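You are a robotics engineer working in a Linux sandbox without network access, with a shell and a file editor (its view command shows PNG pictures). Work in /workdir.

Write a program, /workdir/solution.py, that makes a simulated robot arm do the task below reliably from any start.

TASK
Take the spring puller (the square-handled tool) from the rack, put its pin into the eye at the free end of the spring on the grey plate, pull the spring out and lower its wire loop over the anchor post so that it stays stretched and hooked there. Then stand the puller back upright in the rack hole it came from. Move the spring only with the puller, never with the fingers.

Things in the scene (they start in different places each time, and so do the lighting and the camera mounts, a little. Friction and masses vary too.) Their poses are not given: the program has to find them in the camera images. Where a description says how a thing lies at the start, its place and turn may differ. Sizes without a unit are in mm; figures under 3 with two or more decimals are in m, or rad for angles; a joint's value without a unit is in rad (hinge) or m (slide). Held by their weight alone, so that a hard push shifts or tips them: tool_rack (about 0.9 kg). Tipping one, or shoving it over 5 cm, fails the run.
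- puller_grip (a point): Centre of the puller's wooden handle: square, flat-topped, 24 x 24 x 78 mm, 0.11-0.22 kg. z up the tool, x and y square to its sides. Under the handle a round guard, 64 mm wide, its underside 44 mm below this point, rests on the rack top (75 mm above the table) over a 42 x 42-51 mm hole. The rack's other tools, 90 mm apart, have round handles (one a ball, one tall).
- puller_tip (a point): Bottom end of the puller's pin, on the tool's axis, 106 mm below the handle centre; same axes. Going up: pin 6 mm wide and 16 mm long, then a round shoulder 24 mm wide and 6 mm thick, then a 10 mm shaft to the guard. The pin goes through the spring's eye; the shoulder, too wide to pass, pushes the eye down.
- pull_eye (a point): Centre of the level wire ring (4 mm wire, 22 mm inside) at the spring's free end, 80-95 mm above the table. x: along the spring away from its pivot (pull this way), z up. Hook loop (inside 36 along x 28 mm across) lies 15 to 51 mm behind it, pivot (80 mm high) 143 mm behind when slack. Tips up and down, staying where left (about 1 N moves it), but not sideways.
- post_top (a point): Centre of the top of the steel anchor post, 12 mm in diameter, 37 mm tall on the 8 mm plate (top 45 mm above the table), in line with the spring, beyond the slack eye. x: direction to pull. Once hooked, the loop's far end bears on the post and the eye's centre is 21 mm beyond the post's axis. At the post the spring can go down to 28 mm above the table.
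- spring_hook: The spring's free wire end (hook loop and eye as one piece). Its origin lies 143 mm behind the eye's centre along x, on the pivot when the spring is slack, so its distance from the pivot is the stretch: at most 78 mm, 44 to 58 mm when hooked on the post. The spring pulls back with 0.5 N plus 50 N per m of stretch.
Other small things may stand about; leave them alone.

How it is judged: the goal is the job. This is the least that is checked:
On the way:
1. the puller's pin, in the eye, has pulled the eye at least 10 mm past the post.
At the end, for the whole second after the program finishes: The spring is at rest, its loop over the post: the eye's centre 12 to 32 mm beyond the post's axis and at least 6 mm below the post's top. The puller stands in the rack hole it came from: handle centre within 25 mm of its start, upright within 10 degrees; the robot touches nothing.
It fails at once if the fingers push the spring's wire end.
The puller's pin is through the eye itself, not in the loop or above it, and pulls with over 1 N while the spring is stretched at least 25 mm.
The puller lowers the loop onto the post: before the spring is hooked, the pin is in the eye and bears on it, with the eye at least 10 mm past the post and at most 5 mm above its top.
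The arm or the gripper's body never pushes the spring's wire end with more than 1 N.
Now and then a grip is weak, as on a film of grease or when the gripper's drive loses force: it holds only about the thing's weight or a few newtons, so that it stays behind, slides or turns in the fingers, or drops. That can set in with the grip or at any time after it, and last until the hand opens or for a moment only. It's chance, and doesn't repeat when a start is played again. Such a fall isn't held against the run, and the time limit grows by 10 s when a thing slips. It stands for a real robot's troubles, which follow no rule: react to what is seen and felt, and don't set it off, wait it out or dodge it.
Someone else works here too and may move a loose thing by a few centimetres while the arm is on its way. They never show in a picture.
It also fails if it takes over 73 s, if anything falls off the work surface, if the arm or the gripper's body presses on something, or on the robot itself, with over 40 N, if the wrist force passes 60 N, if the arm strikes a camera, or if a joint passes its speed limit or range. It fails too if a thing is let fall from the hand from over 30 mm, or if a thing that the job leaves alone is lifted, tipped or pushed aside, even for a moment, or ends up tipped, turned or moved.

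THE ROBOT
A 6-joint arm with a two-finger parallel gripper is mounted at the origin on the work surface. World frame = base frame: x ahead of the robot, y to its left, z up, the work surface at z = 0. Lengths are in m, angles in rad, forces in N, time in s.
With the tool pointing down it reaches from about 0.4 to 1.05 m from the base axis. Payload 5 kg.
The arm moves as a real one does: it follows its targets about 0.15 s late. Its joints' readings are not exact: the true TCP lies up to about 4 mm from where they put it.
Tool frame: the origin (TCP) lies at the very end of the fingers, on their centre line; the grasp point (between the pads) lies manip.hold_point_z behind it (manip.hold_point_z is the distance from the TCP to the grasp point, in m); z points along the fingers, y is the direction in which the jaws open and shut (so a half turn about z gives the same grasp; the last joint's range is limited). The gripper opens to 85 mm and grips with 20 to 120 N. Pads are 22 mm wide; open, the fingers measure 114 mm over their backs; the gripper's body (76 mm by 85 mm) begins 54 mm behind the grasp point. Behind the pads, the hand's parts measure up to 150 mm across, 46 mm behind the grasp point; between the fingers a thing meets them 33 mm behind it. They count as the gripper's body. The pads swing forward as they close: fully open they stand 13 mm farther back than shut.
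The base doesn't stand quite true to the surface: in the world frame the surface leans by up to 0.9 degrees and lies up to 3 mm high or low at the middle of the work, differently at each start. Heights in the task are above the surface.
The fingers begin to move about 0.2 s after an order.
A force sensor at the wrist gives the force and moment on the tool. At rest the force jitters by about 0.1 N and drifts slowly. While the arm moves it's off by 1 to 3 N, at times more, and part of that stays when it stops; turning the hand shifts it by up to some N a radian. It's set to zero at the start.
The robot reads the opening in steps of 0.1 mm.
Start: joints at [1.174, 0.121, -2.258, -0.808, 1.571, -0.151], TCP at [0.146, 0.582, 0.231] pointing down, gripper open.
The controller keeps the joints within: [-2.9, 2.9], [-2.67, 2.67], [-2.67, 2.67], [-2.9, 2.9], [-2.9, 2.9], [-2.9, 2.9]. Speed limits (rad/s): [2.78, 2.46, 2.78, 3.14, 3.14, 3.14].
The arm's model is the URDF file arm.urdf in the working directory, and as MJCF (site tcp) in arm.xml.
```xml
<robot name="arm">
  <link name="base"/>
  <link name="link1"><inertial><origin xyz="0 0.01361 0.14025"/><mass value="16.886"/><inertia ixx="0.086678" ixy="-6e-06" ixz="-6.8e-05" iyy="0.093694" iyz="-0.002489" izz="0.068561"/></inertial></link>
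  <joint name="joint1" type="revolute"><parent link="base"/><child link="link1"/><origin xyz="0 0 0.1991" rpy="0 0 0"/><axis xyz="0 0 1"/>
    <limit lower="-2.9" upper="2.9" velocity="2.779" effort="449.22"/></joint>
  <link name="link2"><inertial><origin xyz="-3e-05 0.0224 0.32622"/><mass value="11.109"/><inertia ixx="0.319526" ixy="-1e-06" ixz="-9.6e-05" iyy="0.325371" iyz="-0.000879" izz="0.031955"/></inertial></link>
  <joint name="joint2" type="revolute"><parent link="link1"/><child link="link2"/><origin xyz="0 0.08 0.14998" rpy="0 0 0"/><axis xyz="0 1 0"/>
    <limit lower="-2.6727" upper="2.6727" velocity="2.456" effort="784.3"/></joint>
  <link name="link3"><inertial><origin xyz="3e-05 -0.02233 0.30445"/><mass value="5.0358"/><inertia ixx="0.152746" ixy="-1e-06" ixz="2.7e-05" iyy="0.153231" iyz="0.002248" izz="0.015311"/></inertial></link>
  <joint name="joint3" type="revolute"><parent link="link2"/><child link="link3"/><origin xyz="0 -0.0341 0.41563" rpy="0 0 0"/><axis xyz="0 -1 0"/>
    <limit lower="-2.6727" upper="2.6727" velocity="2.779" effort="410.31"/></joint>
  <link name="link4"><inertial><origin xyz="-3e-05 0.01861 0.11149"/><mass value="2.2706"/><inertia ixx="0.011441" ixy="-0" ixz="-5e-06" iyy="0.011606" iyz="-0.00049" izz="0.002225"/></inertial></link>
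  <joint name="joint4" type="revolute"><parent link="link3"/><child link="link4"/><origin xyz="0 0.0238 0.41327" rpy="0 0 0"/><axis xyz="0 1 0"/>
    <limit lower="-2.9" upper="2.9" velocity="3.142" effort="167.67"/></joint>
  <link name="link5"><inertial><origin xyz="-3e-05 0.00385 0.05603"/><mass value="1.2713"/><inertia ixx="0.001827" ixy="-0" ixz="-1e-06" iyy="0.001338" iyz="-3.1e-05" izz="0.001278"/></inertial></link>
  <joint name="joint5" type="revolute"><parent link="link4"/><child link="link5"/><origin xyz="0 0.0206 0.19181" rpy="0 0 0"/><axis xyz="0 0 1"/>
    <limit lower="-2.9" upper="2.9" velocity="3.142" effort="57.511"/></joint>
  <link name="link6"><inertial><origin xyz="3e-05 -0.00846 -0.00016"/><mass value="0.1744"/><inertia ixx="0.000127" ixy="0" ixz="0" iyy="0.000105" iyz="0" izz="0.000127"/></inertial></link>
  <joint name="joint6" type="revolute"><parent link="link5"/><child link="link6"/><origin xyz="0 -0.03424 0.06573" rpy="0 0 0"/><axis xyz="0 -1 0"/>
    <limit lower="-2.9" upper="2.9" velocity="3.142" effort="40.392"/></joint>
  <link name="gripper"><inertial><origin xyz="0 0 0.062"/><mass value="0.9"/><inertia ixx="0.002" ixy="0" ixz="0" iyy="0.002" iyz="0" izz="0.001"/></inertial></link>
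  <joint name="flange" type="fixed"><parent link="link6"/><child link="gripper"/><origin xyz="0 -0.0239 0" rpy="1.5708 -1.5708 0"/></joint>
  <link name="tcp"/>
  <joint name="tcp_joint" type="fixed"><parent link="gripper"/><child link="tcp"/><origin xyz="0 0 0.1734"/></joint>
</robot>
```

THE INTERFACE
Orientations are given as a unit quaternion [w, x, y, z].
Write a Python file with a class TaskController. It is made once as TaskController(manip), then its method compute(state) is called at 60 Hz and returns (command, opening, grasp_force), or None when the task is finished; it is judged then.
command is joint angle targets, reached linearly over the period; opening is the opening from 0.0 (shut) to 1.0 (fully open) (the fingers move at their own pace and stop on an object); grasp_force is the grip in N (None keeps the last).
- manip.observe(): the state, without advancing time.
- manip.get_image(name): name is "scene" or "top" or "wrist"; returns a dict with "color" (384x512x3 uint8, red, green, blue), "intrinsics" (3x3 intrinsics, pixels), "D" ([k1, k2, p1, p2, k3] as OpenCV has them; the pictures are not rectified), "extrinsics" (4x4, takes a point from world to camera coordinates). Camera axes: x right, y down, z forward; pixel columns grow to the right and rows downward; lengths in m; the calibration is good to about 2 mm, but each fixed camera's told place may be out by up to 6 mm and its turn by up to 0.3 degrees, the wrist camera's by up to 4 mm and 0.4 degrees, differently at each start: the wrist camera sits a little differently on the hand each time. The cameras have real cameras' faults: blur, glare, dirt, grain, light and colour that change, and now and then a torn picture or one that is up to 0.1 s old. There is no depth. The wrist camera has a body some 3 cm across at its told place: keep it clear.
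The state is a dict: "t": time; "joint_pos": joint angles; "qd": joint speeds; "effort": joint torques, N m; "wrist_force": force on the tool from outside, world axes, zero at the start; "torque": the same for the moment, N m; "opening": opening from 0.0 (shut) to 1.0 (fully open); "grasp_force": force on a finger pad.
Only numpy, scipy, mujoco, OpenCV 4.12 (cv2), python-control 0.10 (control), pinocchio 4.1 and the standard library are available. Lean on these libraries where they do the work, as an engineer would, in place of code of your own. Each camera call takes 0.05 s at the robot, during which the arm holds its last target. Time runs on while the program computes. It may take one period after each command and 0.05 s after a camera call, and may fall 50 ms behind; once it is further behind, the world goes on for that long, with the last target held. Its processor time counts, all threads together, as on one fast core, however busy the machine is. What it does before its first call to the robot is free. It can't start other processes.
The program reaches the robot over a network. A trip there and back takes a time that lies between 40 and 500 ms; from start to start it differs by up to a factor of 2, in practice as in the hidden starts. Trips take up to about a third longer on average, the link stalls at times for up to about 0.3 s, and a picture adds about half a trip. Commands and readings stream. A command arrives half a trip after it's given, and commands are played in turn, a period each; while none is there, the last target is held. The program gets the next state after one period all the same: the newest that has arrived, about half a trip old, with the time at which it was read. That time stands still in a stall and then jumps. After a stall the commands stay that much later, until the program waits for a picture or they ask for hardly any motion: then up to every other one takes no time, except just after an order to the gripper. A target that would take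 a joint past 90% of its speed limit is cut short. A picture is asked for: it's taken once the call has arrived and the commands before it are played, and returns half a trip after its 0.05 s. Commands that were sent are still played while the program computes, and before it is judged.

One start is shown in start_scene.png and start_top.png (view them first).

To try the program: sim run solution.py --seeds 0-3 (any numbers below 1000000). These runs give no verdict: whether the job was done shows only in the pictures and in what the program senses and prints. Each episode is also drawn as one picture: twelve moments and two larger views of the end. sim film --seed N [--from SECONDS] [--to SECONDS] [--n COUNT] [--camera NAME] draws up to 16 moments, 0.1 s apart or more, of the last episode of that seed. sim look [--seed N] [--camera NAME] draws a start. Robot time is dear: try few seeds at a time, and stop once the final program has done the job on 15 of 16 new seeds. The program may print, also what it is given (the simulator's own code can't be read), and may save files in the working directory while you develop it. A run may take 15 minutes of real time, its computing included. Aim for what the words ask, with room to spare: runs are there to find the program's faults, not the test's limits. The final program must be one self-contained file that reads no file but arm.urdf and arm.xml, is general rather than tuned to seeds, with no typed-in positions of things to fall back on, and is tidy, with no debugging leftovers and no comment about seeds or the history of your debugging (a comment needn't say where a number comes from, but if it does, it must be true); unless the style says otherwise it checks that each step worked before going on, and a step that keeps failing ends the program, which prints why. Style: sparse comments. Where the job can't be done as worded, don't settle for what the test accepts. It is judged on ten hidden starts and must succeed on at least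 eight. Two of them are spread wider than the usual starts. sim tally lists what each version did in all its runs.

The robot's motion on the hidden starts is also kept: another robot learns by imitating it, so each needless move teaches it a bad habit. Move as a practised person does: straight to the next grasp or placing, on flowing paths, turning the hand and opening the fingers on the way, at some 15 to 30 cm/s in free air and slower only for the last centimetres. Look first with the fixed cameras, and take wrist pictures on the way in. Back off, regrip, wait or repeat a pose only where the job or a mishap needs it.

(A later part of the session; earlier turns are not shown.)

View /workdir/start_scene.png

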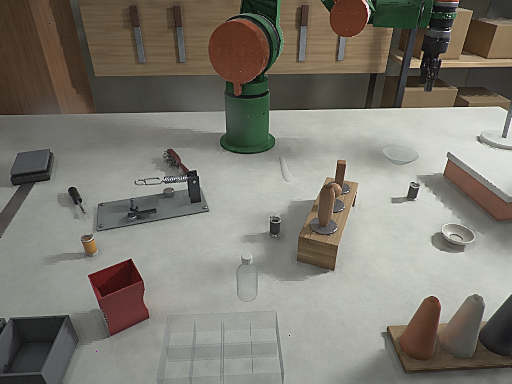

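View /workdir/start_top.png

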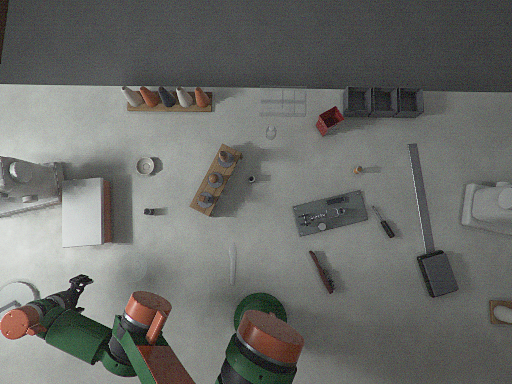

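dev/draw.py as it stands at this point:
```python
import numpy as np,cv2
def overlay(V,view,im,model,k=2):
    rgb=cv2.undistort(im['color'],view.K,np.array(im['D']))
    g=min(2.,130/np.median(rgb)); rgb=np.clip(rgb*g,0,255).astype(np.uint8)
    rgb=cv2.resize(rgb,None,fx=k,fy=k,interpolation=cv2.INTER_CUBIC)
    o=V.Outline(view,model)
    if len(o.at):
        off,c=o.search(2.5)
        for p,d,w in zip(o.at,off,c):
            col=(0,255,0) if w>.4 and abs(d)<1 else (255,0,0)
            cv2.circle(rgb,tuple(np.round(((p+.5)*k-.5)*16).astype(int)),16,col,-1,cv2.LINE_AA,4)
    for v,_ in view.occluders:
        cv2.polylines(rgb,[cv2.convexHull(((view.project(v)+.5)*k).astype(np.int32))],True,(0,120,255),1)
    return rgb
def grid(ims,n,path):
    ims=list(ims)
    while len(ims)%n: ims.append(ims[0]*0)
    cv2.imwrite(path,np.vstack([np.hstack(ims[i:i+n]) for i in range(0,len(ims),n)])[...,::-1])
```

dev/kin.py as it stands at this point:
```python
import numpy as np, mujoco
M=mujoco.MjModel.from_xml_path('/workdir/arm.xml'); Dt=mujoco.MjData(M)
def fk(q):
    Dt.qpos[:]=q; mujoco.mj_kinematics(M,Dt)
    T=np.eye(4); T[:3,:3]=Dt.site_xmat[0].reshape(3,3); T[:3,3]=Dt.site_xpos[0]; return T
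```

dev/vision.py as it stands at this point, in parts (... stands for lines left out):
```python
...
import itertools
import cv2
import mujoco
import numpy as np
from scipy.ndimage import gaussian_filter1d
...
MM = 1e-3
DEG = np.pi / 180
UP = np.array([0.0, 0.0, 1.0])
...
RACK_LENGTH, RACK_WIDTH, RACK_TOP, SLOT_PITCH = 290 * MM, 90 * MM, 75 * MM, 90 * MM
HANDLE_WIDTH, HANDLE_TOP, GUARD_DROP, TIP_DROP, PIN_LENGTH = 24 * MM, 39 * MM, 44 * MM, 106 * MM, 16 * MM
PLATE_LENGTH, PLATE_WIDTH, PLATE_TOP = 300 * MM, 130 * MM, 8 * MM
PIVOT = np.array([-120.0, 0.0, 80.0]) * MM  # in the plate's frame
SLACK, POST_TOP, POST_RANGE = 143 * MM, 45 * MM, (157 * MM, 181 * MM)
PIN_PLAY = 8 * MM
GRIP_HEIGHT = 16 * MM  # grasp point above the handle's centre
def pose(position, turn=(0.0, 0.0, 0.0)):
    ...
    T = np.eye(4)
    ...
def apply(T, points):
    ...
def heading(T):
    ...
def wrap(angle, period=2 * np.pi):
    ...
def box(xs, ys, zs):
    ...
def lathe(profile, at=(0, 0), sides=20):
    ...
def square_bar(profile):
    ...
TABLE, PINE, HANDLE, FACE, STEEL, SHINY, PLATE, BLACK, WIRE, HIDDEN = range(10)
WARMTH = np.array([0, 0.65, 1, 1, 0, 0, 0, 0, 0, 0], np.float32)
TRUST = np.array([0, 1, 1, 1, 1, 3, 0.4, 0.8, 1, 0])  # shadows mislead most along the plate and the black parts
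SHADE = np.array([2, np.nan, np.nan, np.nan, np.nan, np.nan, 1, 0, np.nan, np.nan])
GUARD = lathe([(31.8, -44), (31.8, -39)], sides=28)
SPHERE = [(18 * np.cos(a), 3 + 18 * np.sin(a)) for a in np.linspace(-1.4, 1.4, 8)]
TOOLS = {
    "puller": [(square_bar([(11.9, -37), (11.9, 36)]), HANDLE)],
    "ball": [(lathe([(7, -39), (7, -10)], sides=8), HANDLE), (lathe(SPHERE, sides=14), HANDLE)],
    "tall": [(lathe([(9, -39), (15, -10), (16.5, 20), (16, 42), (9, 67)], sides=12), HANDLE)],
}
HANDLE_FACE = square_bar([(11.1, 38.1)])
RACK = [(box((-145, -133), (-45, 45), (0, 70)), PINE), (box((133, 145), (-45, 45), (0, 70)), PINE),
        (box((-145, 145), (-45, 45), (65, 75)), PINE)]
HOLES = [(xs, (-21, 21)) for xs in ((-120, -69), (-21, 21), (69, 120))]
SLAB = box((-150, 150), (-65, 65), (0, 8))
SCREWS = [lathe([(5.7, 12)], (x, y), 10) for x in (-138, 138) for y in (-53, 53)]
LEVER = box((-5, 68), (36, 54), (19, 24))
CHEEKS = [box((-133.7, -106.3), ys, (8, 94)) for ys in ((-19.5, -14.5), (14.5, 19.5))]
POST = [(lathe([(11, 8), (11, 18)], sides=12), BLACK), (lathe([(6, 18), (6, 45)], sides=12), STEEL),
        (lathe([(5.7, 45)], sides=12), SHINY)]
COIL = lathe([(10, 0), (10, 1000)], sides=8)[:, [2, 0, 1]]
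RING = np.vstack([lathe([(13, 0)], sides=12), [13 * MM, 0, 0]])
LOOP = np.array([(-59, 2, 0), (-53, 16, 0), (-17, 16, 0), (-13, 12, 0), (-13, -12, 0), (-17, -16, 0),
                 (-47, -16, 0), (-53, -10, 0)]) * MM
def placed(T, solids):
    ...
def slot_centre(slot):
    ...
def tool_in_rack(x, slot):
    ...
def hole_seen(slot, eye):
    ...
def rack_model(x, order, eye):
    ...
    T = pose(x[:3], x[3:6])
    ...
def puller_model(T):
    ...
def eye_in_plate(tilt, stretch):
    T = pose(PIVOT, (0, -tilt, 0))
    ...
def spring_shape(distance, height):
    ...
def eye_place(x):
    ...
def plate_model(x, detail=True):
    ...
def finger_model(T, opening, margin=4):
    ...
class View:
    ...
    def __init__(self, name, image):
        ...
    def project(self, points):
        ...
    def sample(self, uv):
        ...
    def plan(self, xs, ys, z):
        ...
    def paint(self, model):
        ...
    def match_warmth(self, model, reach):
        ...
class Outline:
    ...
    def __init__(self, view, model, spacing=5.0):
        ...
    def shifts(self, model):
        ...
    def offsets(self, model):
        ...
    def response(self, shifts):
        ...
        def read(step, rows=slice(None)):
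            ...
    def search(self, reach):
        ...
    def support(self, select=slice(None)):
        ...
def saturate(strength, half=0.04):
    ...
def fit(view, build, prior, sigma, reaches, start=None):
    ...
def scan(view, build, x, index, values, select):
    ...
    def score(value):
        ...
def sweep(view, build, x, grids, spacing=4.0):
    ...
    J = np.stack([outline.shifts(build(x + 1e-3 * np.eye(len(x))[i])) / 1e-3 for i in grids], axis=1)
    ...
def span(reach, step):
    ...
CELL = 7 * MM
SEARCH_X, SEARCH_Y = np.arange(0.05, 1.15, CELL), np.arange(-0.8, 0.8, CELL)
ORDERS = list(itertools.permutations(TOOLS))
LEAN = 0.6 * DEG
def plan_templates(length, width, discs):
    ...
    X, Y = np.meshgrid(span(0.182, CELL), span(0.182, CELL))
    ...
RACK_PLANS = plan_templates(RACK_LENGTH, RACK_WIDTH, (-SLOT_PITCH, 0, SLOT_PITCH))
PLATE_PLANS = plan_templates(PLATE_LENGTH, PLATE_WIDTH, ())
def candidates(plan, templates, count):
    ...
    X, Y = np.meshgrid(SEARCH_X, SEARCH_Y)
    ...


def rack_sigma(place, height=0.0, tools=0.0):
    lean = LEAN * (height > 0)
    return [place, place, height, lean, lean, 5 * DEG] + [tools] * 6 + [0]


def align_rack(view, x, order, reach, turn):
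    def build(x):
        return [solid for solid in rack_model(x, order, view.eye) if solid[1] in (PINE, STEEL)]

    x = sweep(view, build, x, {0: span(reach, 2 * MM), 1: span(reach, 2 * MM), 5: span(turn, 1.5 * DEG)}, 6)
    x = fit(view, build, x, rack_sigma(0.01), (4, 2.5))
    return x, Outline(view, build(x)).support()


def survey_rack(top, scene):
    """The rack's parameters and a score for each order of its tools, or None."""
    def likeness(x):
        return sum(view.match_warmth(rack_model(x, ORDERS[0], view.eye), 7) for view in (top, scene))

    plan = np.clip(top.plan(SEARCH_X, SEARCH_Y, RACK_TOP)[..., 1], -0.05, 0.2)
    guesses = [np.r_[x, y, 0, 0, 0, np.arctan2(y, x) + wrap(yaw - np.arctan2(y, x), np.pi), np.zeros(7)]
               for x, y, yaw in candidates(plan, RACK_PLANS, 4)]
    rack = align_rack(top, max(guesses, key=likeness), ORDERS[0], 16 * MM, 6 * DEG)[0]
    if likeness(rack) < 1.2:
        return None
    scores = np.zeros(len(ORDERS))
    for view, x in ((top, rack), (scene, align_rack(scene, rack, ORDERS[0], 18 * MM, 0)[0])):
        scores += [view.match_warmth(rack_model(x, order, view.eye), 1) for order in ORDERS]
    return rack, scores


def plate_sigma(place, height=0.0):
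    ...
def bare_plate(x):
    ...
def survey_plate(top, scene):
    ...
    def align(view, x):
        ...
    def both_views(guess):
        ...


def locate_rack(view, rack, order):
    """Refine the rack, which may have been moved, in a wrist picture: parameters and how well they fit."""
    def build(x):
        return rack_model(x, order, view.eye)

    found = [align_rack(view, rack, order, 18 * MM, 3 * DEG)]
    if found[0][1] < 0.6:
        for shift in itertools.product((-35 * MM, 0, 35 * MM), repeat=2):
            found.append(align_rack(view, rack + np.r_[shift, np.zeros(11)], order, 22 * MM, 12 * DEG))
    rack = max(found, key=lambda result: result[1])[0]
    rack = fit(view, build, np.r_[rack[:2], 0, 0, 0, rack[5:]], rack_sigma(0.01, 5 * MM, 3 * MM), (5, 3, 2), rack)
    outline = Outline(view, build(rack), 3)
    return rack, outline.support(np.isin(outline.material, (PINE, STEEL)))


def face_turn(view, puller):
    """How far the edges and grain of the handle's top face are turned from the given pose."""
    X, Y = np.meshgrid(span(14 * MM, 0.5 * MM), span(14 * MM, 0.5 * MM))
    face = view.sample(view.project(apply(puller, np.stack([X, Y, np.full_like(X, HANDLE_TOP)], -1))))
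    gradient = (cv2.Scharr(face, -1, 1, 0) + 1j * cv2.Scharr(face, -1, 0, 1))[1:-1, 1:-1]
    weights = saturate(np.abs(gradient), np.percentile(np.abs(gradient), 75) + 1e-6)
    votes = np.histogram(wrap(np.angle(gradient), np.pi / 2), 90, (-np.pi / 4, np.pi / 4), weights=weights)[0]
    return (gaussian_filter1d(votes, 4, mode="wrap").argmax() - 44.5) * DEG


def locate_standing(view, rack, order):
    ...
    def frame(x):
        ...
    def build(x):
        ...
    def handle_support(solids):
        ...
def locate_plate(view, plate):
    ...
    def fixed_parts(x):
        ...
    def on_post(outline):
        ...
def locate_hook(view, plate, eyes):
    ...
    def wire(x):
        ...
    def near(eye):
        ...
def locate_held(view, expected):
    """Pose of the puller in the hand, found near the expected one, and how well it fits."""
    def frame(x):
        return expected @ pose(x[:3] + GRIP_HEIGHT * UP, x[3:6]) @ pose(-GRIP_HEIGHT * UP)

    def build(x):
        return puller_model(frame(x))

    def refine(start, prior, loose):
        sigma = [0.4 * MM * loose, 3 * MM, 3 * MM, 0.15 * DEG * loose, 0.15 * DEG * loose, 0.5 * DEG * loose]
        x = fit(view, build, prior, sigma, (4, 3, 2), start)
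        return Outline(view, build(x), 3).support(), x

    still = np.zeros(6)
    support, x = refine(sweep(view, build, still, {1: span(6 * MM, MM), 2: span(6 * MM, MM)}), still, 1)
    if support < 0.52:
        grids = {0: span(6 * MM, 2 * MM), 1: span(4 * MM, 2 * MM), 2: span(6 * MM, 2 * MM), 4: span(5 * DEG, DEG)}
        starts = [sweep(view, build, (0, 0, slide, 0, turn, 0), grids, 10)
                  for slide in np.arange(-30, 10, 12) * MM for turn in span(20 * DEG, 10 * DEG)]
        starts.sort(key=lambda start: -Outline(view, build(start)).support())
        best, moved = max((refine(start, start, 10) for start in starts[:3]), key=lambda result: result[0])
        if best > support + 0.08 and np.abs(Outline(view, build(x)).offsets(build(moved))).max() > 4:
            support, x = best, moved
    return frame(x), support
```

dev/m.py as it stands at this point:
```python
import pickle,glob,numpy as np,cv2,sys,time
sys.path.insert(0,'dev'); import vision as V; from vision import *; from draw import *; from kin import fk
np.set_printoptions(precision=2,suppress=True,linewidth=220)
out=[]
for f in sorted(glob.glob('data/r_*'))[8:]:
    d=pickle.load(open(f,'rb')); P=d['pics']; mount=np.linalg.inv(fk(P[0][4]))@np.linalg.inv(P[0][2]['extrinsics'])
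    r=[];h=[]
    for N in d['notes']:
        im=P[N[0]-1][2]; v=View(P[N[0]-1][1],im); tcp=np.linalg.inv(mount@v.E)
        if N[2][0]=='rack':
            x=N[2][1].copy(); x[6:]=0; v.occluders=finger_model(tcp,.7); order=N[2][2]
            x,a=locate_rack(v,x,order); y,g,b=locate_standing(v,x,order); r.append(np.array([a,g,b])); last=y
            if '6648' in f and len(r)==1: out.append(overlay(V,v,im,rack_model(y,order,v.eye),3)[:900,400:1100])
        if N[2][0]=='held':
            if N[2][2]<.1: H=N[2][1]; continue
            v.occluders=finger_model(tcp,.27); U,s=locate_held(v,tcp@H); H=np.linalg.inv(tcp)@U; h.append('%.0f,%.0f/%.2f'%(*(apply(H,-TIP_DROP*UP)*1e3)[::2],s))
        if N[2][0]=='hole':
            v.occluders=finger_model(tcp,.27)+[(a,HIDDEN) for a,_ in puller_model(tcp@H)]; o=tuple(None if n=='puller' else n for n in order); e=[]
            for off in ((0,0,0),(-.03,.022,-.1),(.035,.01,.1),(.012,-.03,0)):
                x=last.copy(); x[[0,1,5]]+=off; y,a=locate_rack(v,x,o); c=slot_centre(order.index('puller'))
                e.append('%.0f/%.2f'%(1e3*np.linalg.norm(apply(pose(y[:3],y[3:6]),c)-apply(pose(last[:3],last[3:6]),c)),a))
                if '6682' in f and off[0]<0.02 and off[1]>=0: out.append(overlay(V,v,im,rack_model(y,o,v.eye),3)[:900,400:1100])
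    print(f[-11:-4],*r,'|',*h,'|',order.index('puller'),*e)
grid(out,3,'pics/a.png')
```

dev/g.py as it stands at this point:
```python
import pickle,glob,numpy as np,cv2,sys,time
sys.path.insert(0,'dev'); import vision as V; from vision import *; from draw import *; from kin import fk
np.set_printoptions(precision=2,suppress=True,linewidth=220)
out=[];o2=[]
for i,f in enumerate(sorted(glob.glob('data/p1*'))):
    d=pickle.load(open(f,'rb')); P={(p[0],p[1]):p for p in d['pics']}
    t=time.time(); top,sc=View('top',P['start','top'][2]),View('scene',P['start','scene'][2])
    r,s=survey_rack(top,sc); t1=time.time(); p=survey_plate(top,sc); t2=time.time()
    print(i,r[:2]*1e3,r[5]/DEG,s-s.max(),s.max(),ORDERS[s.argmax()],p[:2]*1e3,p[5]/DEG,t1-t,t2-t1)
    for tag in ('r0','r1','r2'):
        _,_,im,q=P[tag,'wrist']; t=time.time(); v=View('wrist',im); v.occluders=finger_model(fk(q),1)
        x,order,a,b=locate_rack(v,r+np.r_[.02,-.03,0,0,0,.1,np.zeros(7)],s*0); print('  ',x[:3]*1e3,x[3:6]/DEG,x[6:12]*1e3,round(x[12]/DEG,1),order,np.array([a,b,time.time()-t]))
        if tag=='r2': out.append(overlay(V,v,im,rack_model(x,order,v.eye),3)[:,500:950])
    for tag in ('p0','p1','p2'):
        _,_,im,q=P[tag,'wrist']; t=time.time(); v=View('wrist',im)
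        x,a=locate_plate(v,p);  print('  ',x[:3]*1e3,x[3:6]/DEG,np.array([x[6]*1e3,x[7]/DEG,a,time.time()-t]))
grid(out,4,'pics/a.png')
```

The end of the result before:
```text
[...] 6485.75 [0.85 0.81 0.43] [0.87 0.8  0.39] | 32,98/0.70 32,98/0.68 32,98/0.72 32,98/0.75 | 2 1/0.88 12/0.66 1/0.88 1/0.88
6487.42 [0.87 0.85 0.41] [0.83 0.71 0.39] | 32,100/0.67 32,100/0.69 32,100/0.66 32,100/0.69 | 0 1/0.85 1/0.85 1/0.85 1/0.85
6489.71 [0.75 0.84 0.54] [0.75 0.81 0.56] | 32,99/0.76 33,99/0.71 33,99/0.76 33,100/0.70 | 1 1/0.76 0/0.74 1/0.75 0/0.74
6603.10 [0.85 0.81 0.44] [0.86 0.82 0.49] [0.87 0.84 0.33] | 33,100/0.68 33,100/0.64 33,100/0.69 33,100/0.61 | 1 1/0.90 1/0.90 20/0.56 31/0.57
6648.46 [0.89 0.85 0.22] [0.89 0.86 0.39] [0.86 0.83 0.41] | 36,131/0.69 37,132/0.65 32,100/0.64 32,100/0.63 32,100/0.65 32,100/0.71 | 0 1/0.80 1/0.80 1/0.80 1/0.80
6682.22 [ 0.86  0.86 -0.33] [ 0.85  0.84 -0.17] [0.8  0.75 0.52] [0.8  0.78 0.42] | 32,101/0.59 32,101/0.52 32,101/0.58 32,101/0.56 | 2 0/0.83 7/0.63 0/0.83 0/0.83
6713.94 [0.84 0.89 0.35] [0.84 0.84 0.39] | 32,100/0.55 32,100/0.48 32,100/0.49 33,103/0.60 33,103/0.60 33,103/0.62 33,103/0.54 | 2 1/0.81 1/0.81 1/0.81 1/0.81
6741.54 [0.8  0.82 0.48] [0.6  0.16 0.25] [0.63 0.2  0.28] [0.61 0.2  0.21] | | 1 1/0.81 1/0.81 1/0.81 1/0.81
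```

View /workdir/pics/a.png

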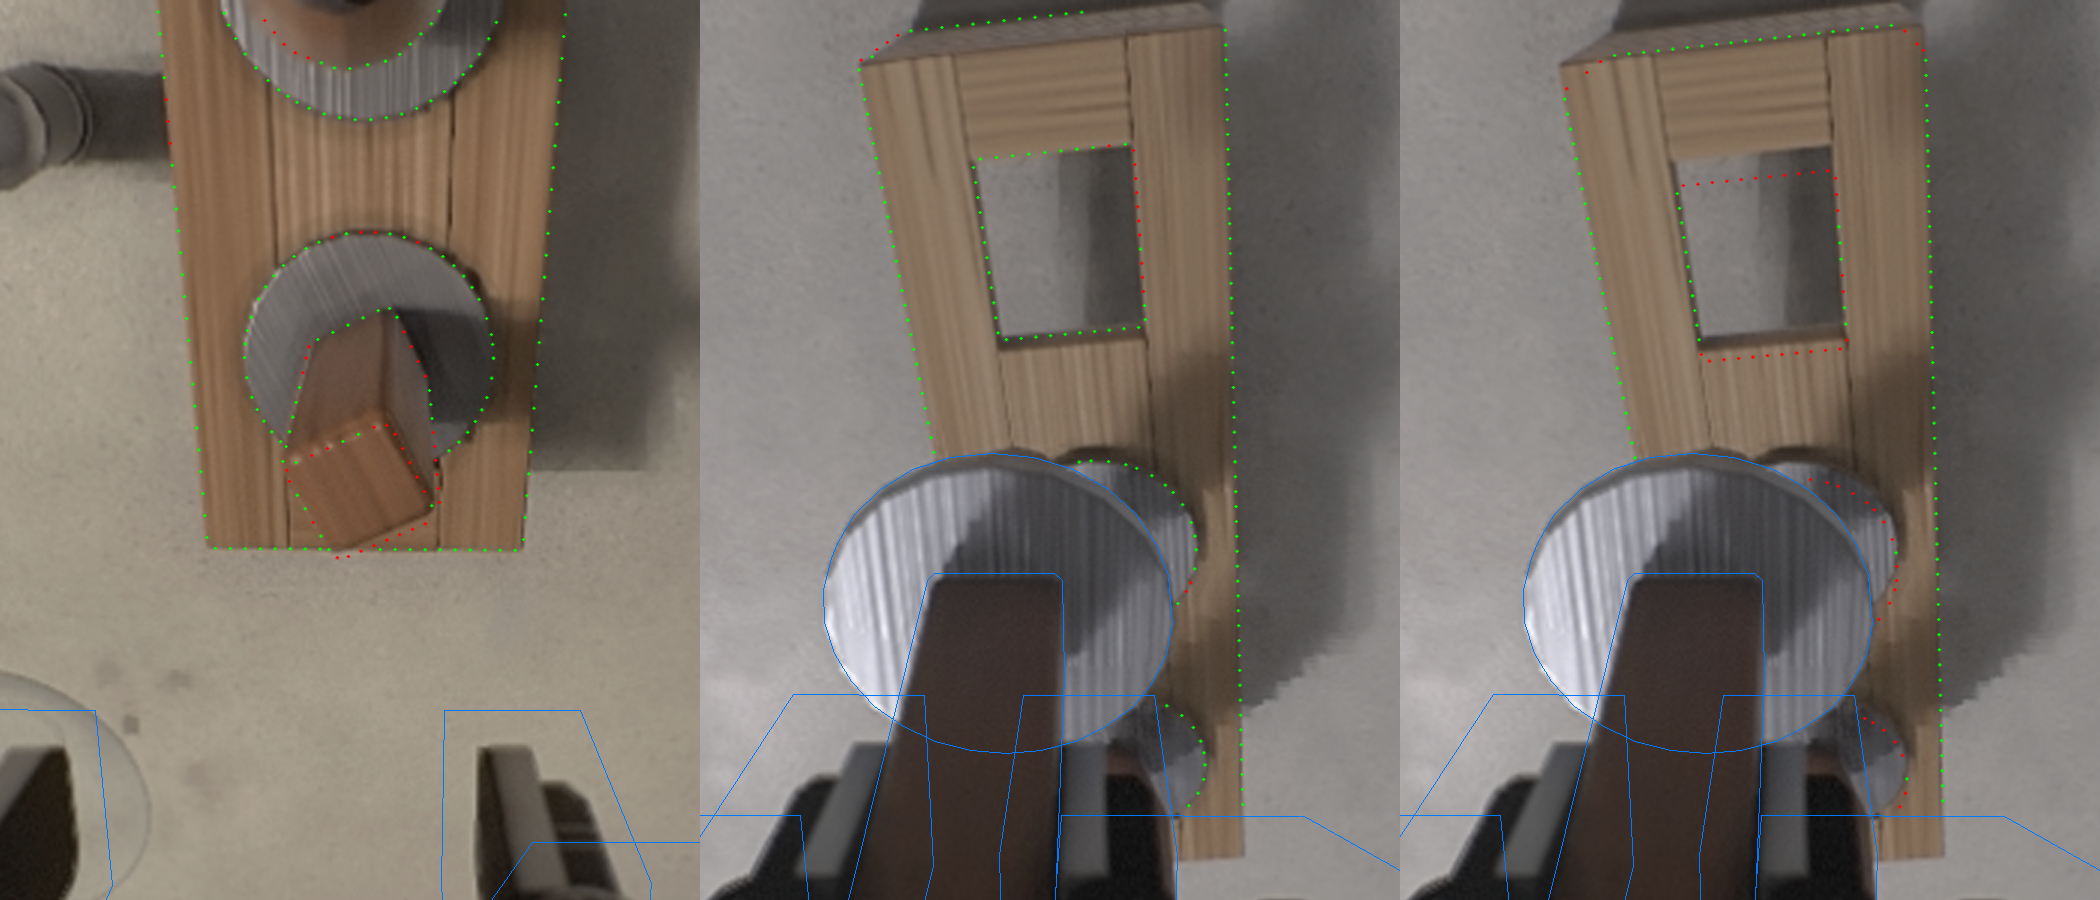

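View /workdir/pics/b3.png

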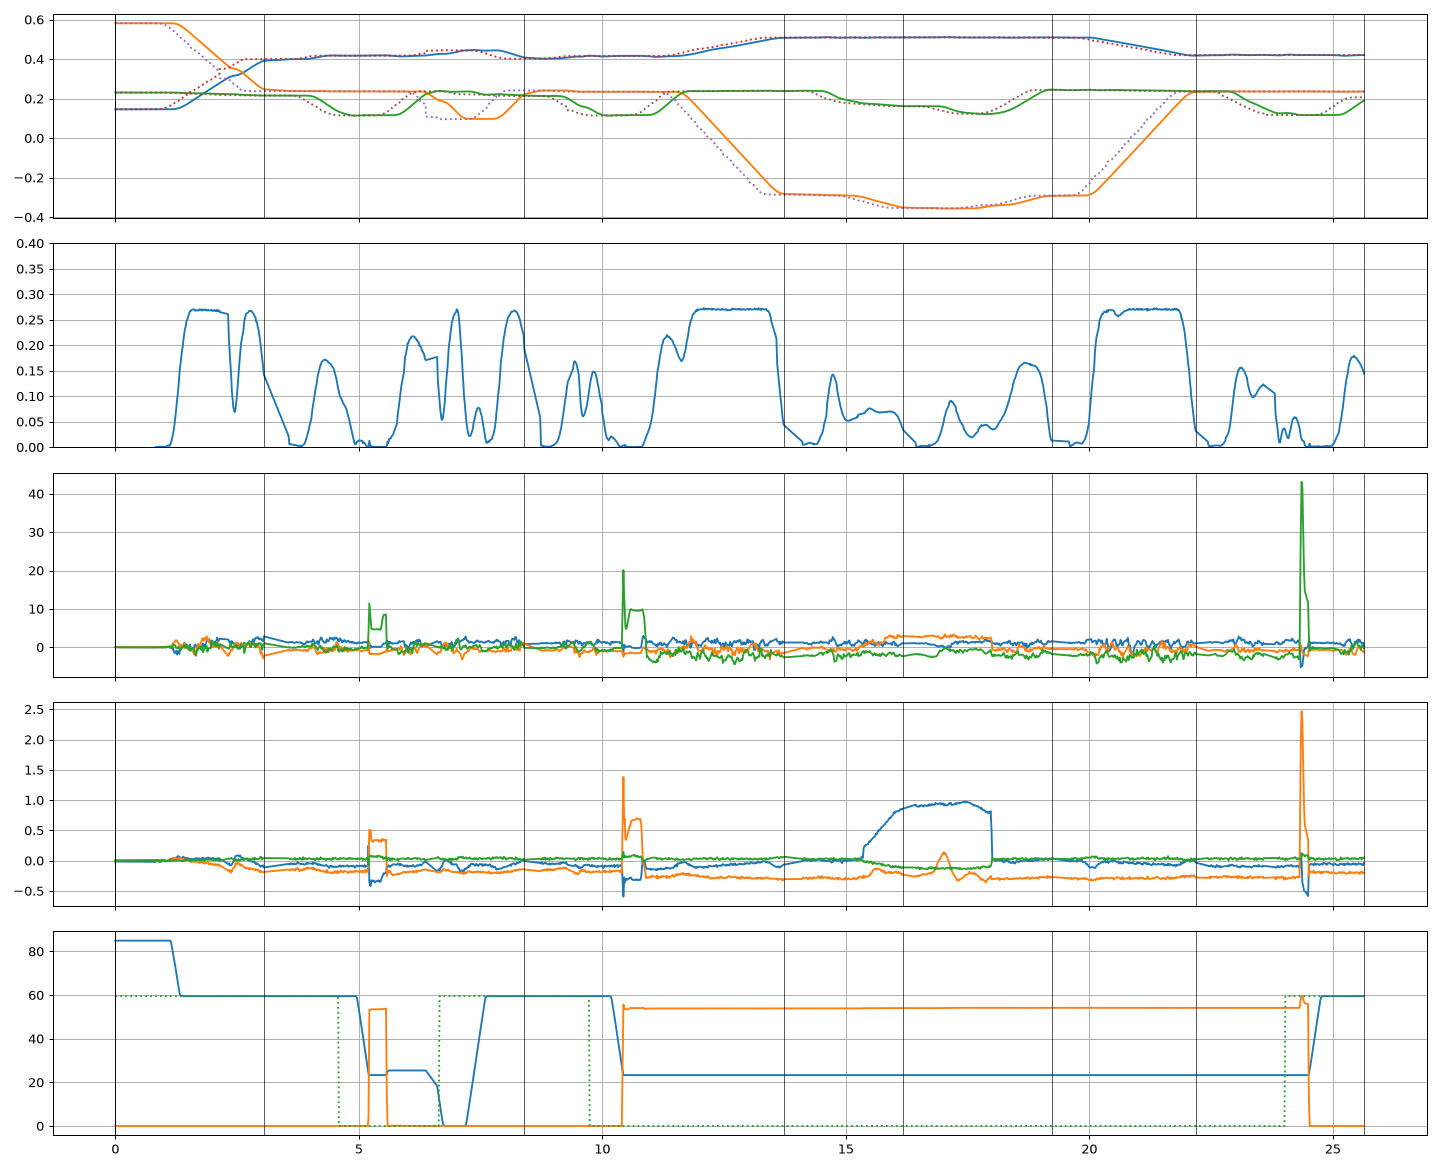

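```bash
cd /workdir; python - <<'E'
s=open('dev/vision.py').read()
a=s.index('def align_rack'); b=s.index('def survey_rack')
s=s[:a]+'''def align_rack(view, x, order, reach, turn, tools=0.0):
    """Fit the rack and its guards near x: parameters and the worse support of the two."""
    def build(x):
        return [solid for solid in rack_model(x, order, view.eye) if solid[1] in (PINE, STEEL)]

    def as_seen(x):
        outline = Outline(view, rack_model(x, order, view.eye), 4)
        return min(outline.support(outline.material == material) for material in (PINE, STEEL))

    x = sweep(view, build, x, {0: span(reach, 2 * MM), 1: span(reach, 2 * MM), 5: span(turn, 1.5 * DEG)}, 6)
    x = fit(view, build, x, rack_sigma(0.01, 2 * tools, tools), (5, 3))
    return x, as_seen(x)


'''+s[b:]
a=s.index('    found = [align_rack(view, rack, order, 18'); b=s.index('def face_turn')
s=s[:a]+'''    def tried(x, along, across, turn):
        start = x + np.r_[apply(pose(0, (0, 0, x[5])), np.array([along, across, 0])), 0, 0, turn, np.zeros(7)]
        start[6:] = rack[6:]
        return align_rack(view, start, order, 16 * MM, 4.5 * DEG, 2 * MM)

    def sides(found):
        outline = Outline(view, build(found[0]))
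        return outline.support(outline.material == PINE)

    x, support = tried(rack, 0, 0, 0)
    if support < 0.6:
        starts = itertools.product((0,), span(45 * MM, 30 * MM), span(9 * DEG, 9 * DEG))
        x = max([(x, support)] + [tried(rack, *start) for start in starts], key=sides)[0]
        centre = np.dot(rack[:2] - x[:2], (np.cos(x[5]), np.sin(x[5])))
        x = max((tried(x, centre + along, 0, 0) for along in span(48 * MM, 24 * MM)), key=lambda found: found[1])[0]
    x = fit(view, build, np.r_[x[:2], 0, 0, 0, x[5], rack[6:]], rack_sigma(0.01, 5 * MM, 3 * MM), (4, 3, 2), x)
    return x, rack_support(view, x, order)


'''+s[b:]
s=s.replace('''    def as_seen(x):
        outline = Outline(view, rack_model(x, order, view.eye), 4)
        return min(outline.support(outline.material == material) for material in (PINE, STEEL))

''','').replace("return x, as_seen(x)","return x, rack_support(view, x, order)")
s=s.replace('''def align_rack(''','''def rack_support(view, x, order):
    """The rack's sides fix it across, its guards and hole along: the worse of the two fits."""
    outline = Outline(view, rack_model(x, order, view.eye), 4)
    return min(outline.support(outline.material == material) for material in (PINE, STEEL))


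def align_rack(''').replace('''    """Fit the rack and its guards near x: parameters and the worse support of the two."""
''','')
open('dev/vision.py','w').write(s)
s=open('dev/m.py').read()
s=s.replace("(.012,-.03,0))","(.012,-.03,0),(-.04,-.01,.15),(.02,.035,-.15))").replace("if '6682' in f and","if 0 and").replace("if '6648' in f and","if 0 and")
s=s.replace("h.append('%.0f","(out.append(overlay(V,v,im,puller_model(U),3)[350:,400:950]) if '6713' in f else 0); h.append('%.0f")
s=s.replace("x,a=locate_rack(v,x,order); y,g,b=locate_standing(v,x,order); r.append(np.array([a,g,b])); last=y","t=time.time(); x,a=locate_rack(v,x,order); t=time.time()-t; y,g,b=locate_standing(v,x,order); x2=x.copy(); x2[6:]=0; x2[[0,1,5]]+=np.random.uniform(-1,1,3)*(.035,.035,.15); x2,_=locate_rack(v,x2,order); r.append(np.array([a,g,b,t,np.linalg.norm(x2[:2]-x[:2])*1e3])); last=y").replace("grid(out,3","grid(out,4")
open('dev/m.py','w').write(s)
E
python dev/m.py
```

View /workdir/pics/a.png

```text
6416.41 [0.84 0.85 0.4  0.06 0.01] [0.79 0.8  0.47 0.04 0.08] | 32,99/0.74 32,100/0.65 32,99/0.72 32,100/0.68 | 1 0/0.68 0/0.68 1/0.67 0/0.68 1/0.67 0/0.68
6417.05 [0.8  0.79 0.46 0.04 0.06] [0.82 0.83 0.38 0.04 0.05] | 31,100/0.63 31,100/0.58 32,100/0.63 32,100/0.64 | 2 2/0.89 2/0.89 2/0.89 2/0.89 2/0.89 2/0.89
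6418.37 [0.81 0.83 0.51 0.03 0.01] [0.81 0.82 0.47 0.03 0.01] | 32,99/0.66 32,99/0.61 32,99/0.63 32,99/0.69 | 0 1/0.88 1/0.89 1/0.89 1/0.88 1/0.88 1/0.88
6418.56 [0.87 0.87 0.46 0.03 0.13] [0.85 0.87 0.51 0.03 0.09] | 32,100/0.67 32,100/0.59 32,99/0.60 32,99/0.66 | 0 0/0.80 0/0.79 0/0.80 0/0.78 0/0.80 0/0.79
6450.71 [0.93 0.93 0.51 0.03 0.03] [0.91 0.91 0.59 0.03 0.01] | 32,100/0.69 32,100/0.65 32,100/0.69 32,100/0.62 | 0 1/0.85 1/0.85 1/0.85 1/0.85 1/0.86 1/0.85
6450.72 [0.88 0.85 0.43 0.03 0.01] [0.86 0.85 0.48 0.03 0.01] | 32,100/0.69 32,100/0.61 32,100/0.70 32,100/0.68 | 0 1/0.88 1/0.88 1/0.88 1/0.88 1/0.88 1/0.88
6452.80 [0.86 0.86 0.56 0.04 0.01] [0.82 0.84 0.52 0.04 0.13] | 32,101/0.63 32,101/0.61 32,101/0.59 32,101/0.58 | 1 1/0.83 1/0.83 1/0.83 1/0.83 1/0.83 1/0.83
6453.14 [0.85 0.85 0.36 0.03 0.06] [0.78 0.8  0.54 0.03 0.06] | 32,100/0.69 32,100/0.68 32,100/0.73 32,100/0.69 | 0 1/0.73 1/0.72 1/0.73 1/0.72 1/0.73 1/0.72
6483.64 [0.86 0.88 0.49 0.04 0.04] [0.84 0.84 0.58 0.04 0.07] | 32,101/0.65 32,101/0.67 32,101/0.66 32,100/0.64 | 1 1/0.81 1/0.81 1/0.81 1/0.81 1/0.81 1/0.81
6485.75 [0.77 0.8  0.41 0.04 0.03] [0.79 0.8  0.4  0.04 0.03] | 32,98/0.70 32,98/0.68 32,98/0.72 32,98/0.75 | 2 1/0.83 1/0.83 1/0.83 1/0.82 1/0.82 1/0.82
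6487.42 [0.85 0.85 0.41 0.03 0.01] [0.82 0.81 0.36 0.03 0.08] | 32,100/0.67 32,100/0.69 32,100/0.66 32,100/0.69 | 0 1/0.81 1/0.82 1/0.81 1/0.81 1/0.81 1/0.81
6489.71 [0.7  0.82 0.52 0.04 0.38] [0.77 0.8  0.57 0.04 0.34] | 32,99/0.76 33,99/0.71 33,99/0.76 33,100/0.70 | 1 1/0.67 1/0.65 1/0.67 1/0.65 1/0.67 1/0.66
6603.10 [0.79 0.83 0.43 0.04 0.02] [0.8  0.83 0.48 0.04 0.04] [0.81 0.84 0.34 0.06 0.07] | 33,100/0.68 33,100/0.64 33,100/0.69 33,100/0.61 | 1 1/0.88 1/0.88 1/0.88 1/0.88 1/0.88 1/0.88
6648.46 [0.87 0.85 0.22 0.04 0.03] [0.87 0.86 0.41 0.03 0.04] [0.81 0.83 0.41 0.03 0.02] | 36,131/0.69 37,132/0.65 32,100/0.64 32,100/0.63 32,100/0.65 32,100/0.71 | 0 0/0.72 0/0.72 0/0.72 0/0.72 0/0.72 0/0.72
6682.22 [ 0.85  0.85 -0.32  0.04  0.02] [ 0.83  0.84 -0.19  0.03  0.08] [0.77 0.75 0.55 0.55 0.08] [0.73 0.79 0.43 0.04 0.04] | 32,101/0.59 32,101/0.52 32,101/0.58 32,101/0.56 | 2 0/0.80 0/0.79 0/0.80 0/0.79 0/0.80 0/0.80
6713.94 [0.81 0.89 0.36 0.04 0.01] [0.76 0.84 0.39 0.04 0.01] | 32,100/0.55 32,100/0.48 32,100/0.49 33,103/0.60 33,103/0.60 33,103/0.62 33,103/0.54 | 2 1/0.68 1/0.68 1/0.68 1/0.68 1/0.66 1/0.68
6741.54 [0.8  0.81 0.51 0.04 0.04] [0.45 0.16 0.24 0.53 0.01] [0.45 0.2  0.27 0.56 0.02] [0.45 0.2  0.2  0.6  0.03] | | 1 1/0.68 1/0.68 1/0.68 1/0.68 1/0.66 1/0.68
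```

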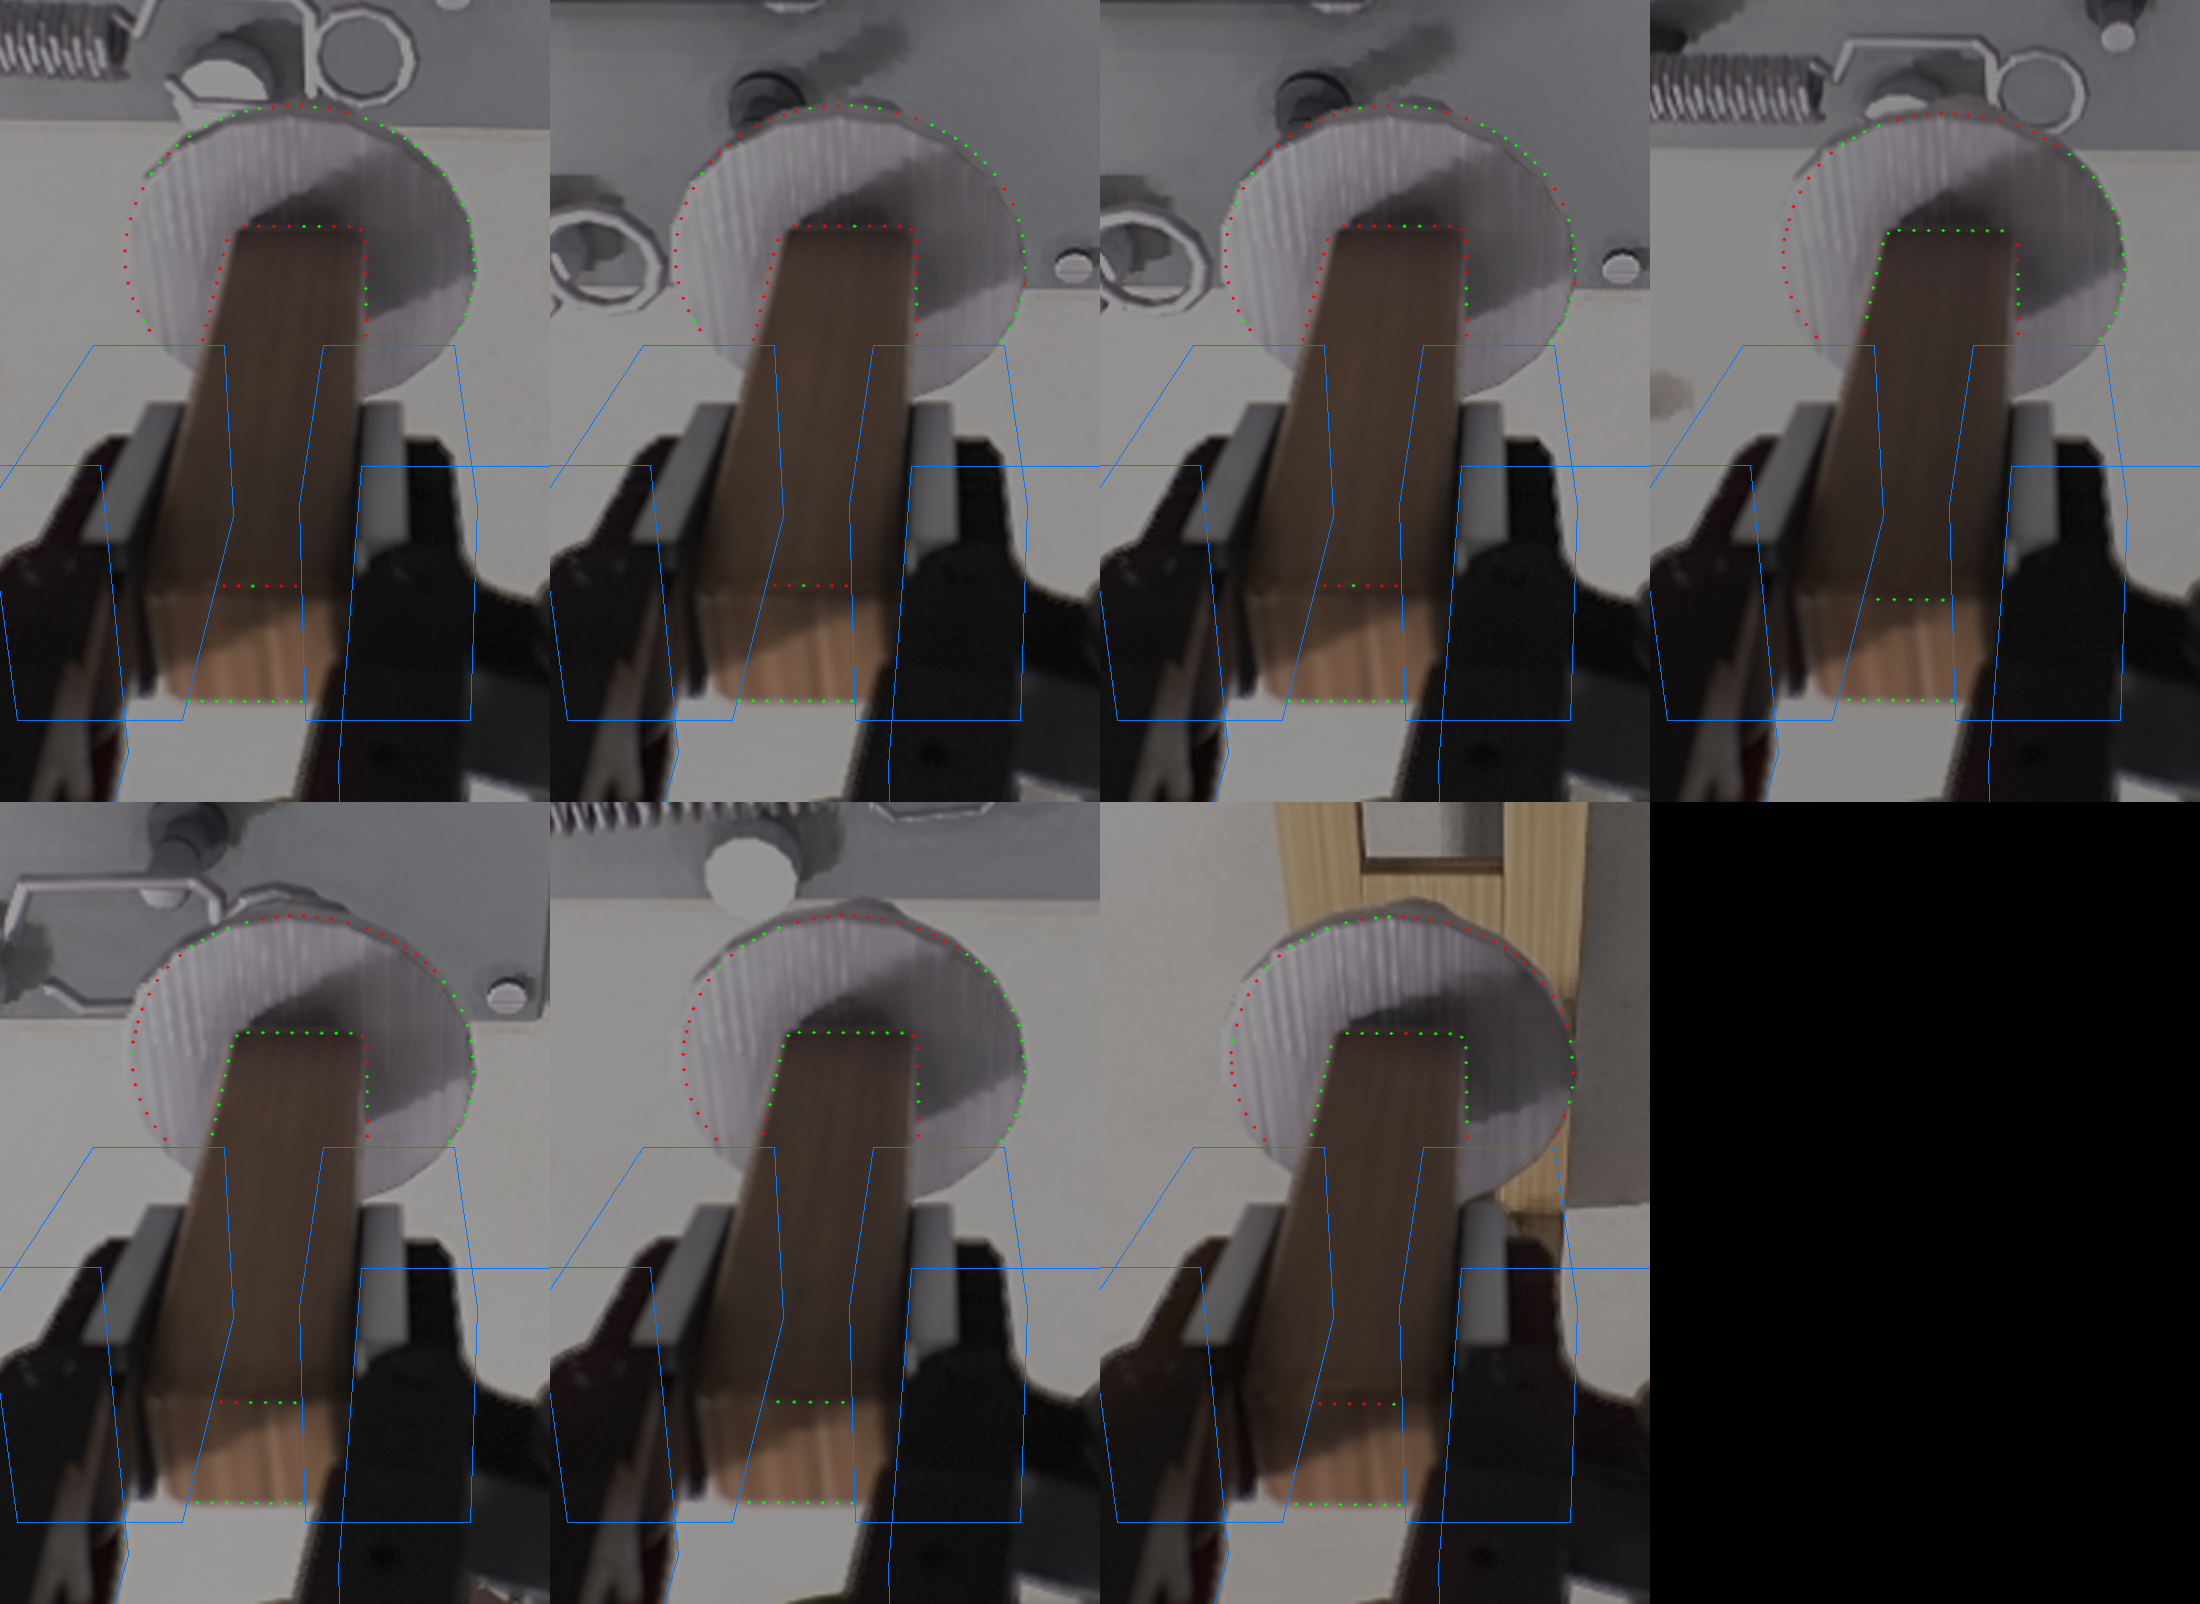

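```bash
cd /workdir; python - <<'E'
s=open('dev/vision.py').read()
s=s.replace('''        return puller_model(frame(x))

    def refine''','''        model = puller_model(frame(x))
        return [model[0], (apply(frame(x), GUARD_FACE), STEEL), *model[1:]]

    def refine''')
s=s.replace("SPHERE =","GUARD_FACE = lathe([(31.5, -39)], sides=28)\nSPHERE =")
s=s.replace("if support < 0.52:","if support < 0.5:").replace("if best > support + 0.08 and np.abs(Outline(view, build(x)).offsets(build(moved))).max() > 4:","if best > support + 0.1:")
open('dev/vision.py','w').write(s)
E
cat > dev/n.py <<'E'
import pickle,glob,numpy as np,cv2,sys,time
sys.path.insert(0,'dev'); import vision as V; from vision import *; from draw import *; from kin import fk
np.set_printoptions(precision=2,suppress=True,linewidth=220)
for f in sorted(glob.glob('data/r_*'))[2:]:
    d=pickle.load(open(f,'rb')); P=d['pics']; mount=np.linalg.inv(fk(P[0][4]))@np.linalg.inv(P[0][2]['extrinsics'])
    h=[];e=[]
    for N in d['notes']:
        if N[2][0]=='held':
            if N[2][2]<.1: H=N[2][1]; continue
            v=View('wrist',P[N[0]-1][2]); tcp=np.linalg.inv(mount@v.E)
            v.occluders=finger_model(tcp,.27); U,s=locate_held(v,tcp@H); H=np.linalg.inv(tcp)@U; h.append('%.0f,%.0f/%.2f'%(*(apply(H,-TIP_DROP*UP)*1e3)[::2],s))
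            if len(h)==1:
                for sl,tn in ((5,0),(12,0),(-8,0),(0,2),(0,-4),(8,8),(20,-15)):
                    X=U@np.linalg.inv(pose((-sl*MM+GRIP_HEIGHT)*UP,(0,tn*DEG,0))@pose(-GRIP_HEIGHT*UP)); t=time.time(); W,s=locate_held(v,X); t=time.time()-t
                    tip=lambda T:apply(T,-TIP_DROP*UP); e.append('%.0f(%.0f)'%(1e3*np.linalg.norm(tip(W)-tip(U)),1e3*np.linalg.norm(tip(W)-tip(X))))
    print(f[-11:-4],*h,'|',*e,round(t,2))
E
python dev/n.py
```

```text
6210.84 32,101/0.71 32,101/0.69 32,101/0.71 31,99/0.68 | 0(5) 3(11) 0(8) 5(3) 1(8) 2(19) 1(35) 0.15
6213.80 32,101/0.70 32,101/0.68 32,101/0.70 32,101/0.71 | 0(5) 1(11) 0(8) 5(2) 1(8) 1(18) 0(35) 0.14
6213.99 32,99/0.63 32,99/0.63 32,99/0.65 32,99/0.70 | 0(5) 1(11) 1(9) 5(2) 1(9) 1(18) 1(35) 0.14
6217.47 32,100/0.65 32,100/0.59 32,100/0.61 32,101/0.62 | 0(5) 3(13) 1(7) 5(2) 10(5) 3(21) 4(33) 0.14
6241.61 32,99/0.54 32,100/0.56 32,99/0.53 32,100/0.58 | 0(5) 3(12) 2(6) 4(0) 3(11) 3(16) 2(36) 0.14
6244.68 32,100/0.66 32,100/0.61 32,100/0.64 32,100/0.69 | 0(5) 1(11) 2(6) 5(2) 2(8) 2(19) 1(35) 0.14
6416.41 32,99/0.67 32,100/0.61 32,99/0.65 32,100/0.59 | 0(5) 1(12) 2(6) 4(1) 1(9) 1(17) 1(36) 0.14
6417.05 31,100/0.54 32,100/0.55 32,100/0.55 32,100/0.58 | 0(5) 2(10) 3(6) 4(0) 3(8) 3(18) 4(32) 0.15
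6418.37 32,99/0.61 32,100/0.60 32,100/0.61 32,99/0.57 | 1(4) 3(11) 1(7) 5(3) 3(7) 4(20) 5(30) 0.14
6418.56 33,100/0.63 33,101/0.59 33,100/0.61 32,100/0.59 | 0(5) 6(9) 1(7) 5(3) 0(8) 3(20) 3(33) 0.14
6450.71 33,100/0.70 33,100/0.66 33,100/0.69 33,100/0.60 | 0(5) 0(12) 0(8) 5(3) 9(4) 0(18) 1(35) 0.15
6450.72 32,100/0.67 32,100/0.61 32,100/0.68 32,100/0.63 | 0(5) 1(12) 1(7) 5(3) 0(8) 1(18) 1(35) 0.18
6452.80 32,101/0.60 32,101/0.58 32,101/0.59 32,100/0.56 | 0(5) 0(12) 1(7) 5(3) 3(11) 0(18) 0(35) 0.16
6453.14 32,100/0.58 32,100/0.59 32,100/0.59 32,100/0.59 | 1(4) 1(11) 3(10) 5(2) 0(8) 1(18) 3(32) 0.17
6483.64 32,101/0.66 32,101/0.66 32,101/0.65 32,100/0.63 | 0(5) 2(13) 1(7) 5(3) 9(4) 4(21) 2(35) 0.14
6485.75 32,98/0.65 32,98/0.67 32,98/0.68 32,98/0.68 | 0(5) 0(12) 1(7) 5(2) 0(9) 3(19) 0(35) 0.14
6487.42 32,100/0.65 32,100/0.69 32,100/0.62 32,100/0.64 | 0(5) 0(12) 0(8) 5(3) 3(6) 1(19) 0(35) 0.16
6489.71 32,99/0.71 33,99/0.70 33,99/0.72 33,99/0.67 | 1(4) 1(11) 1(7) 5(2) 1(10) 3(18) 2(35) 0.14
6603.10 32,100/0.59 33,100/0.57 33,100/0.60 33,100/0.59 | 0(5) 2(11) 2(6) 5(2) 2(8) 2(19) 1(36) 0.14
6648.46 37,125/0.70 37,125/0.68 32,100/0.65 32,100/0.63 32,100/0.63 32,100/0.62 | 0(5) 1(13) 1(7) 5(2) 1(9) 1(19) 1(36) 0.15
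6682.22 32,101/0.61 32,101/0.60 32,101/0.59 32,101/0.60 | 0(5) 1(13) 1(7) 5(3) 1(8) 1(19) 1(35) 0.14
6713.94 32,100/0.54 32,100/0.54 32,100/0.56 32,100/0.51 32,100/0.54 32,100/0.57 32,99/0.59 | 0(5) 0(12) 6(14) 5(2) 1(9) 4(19) 8(27) 0.14
6741.54 | 0.14
```

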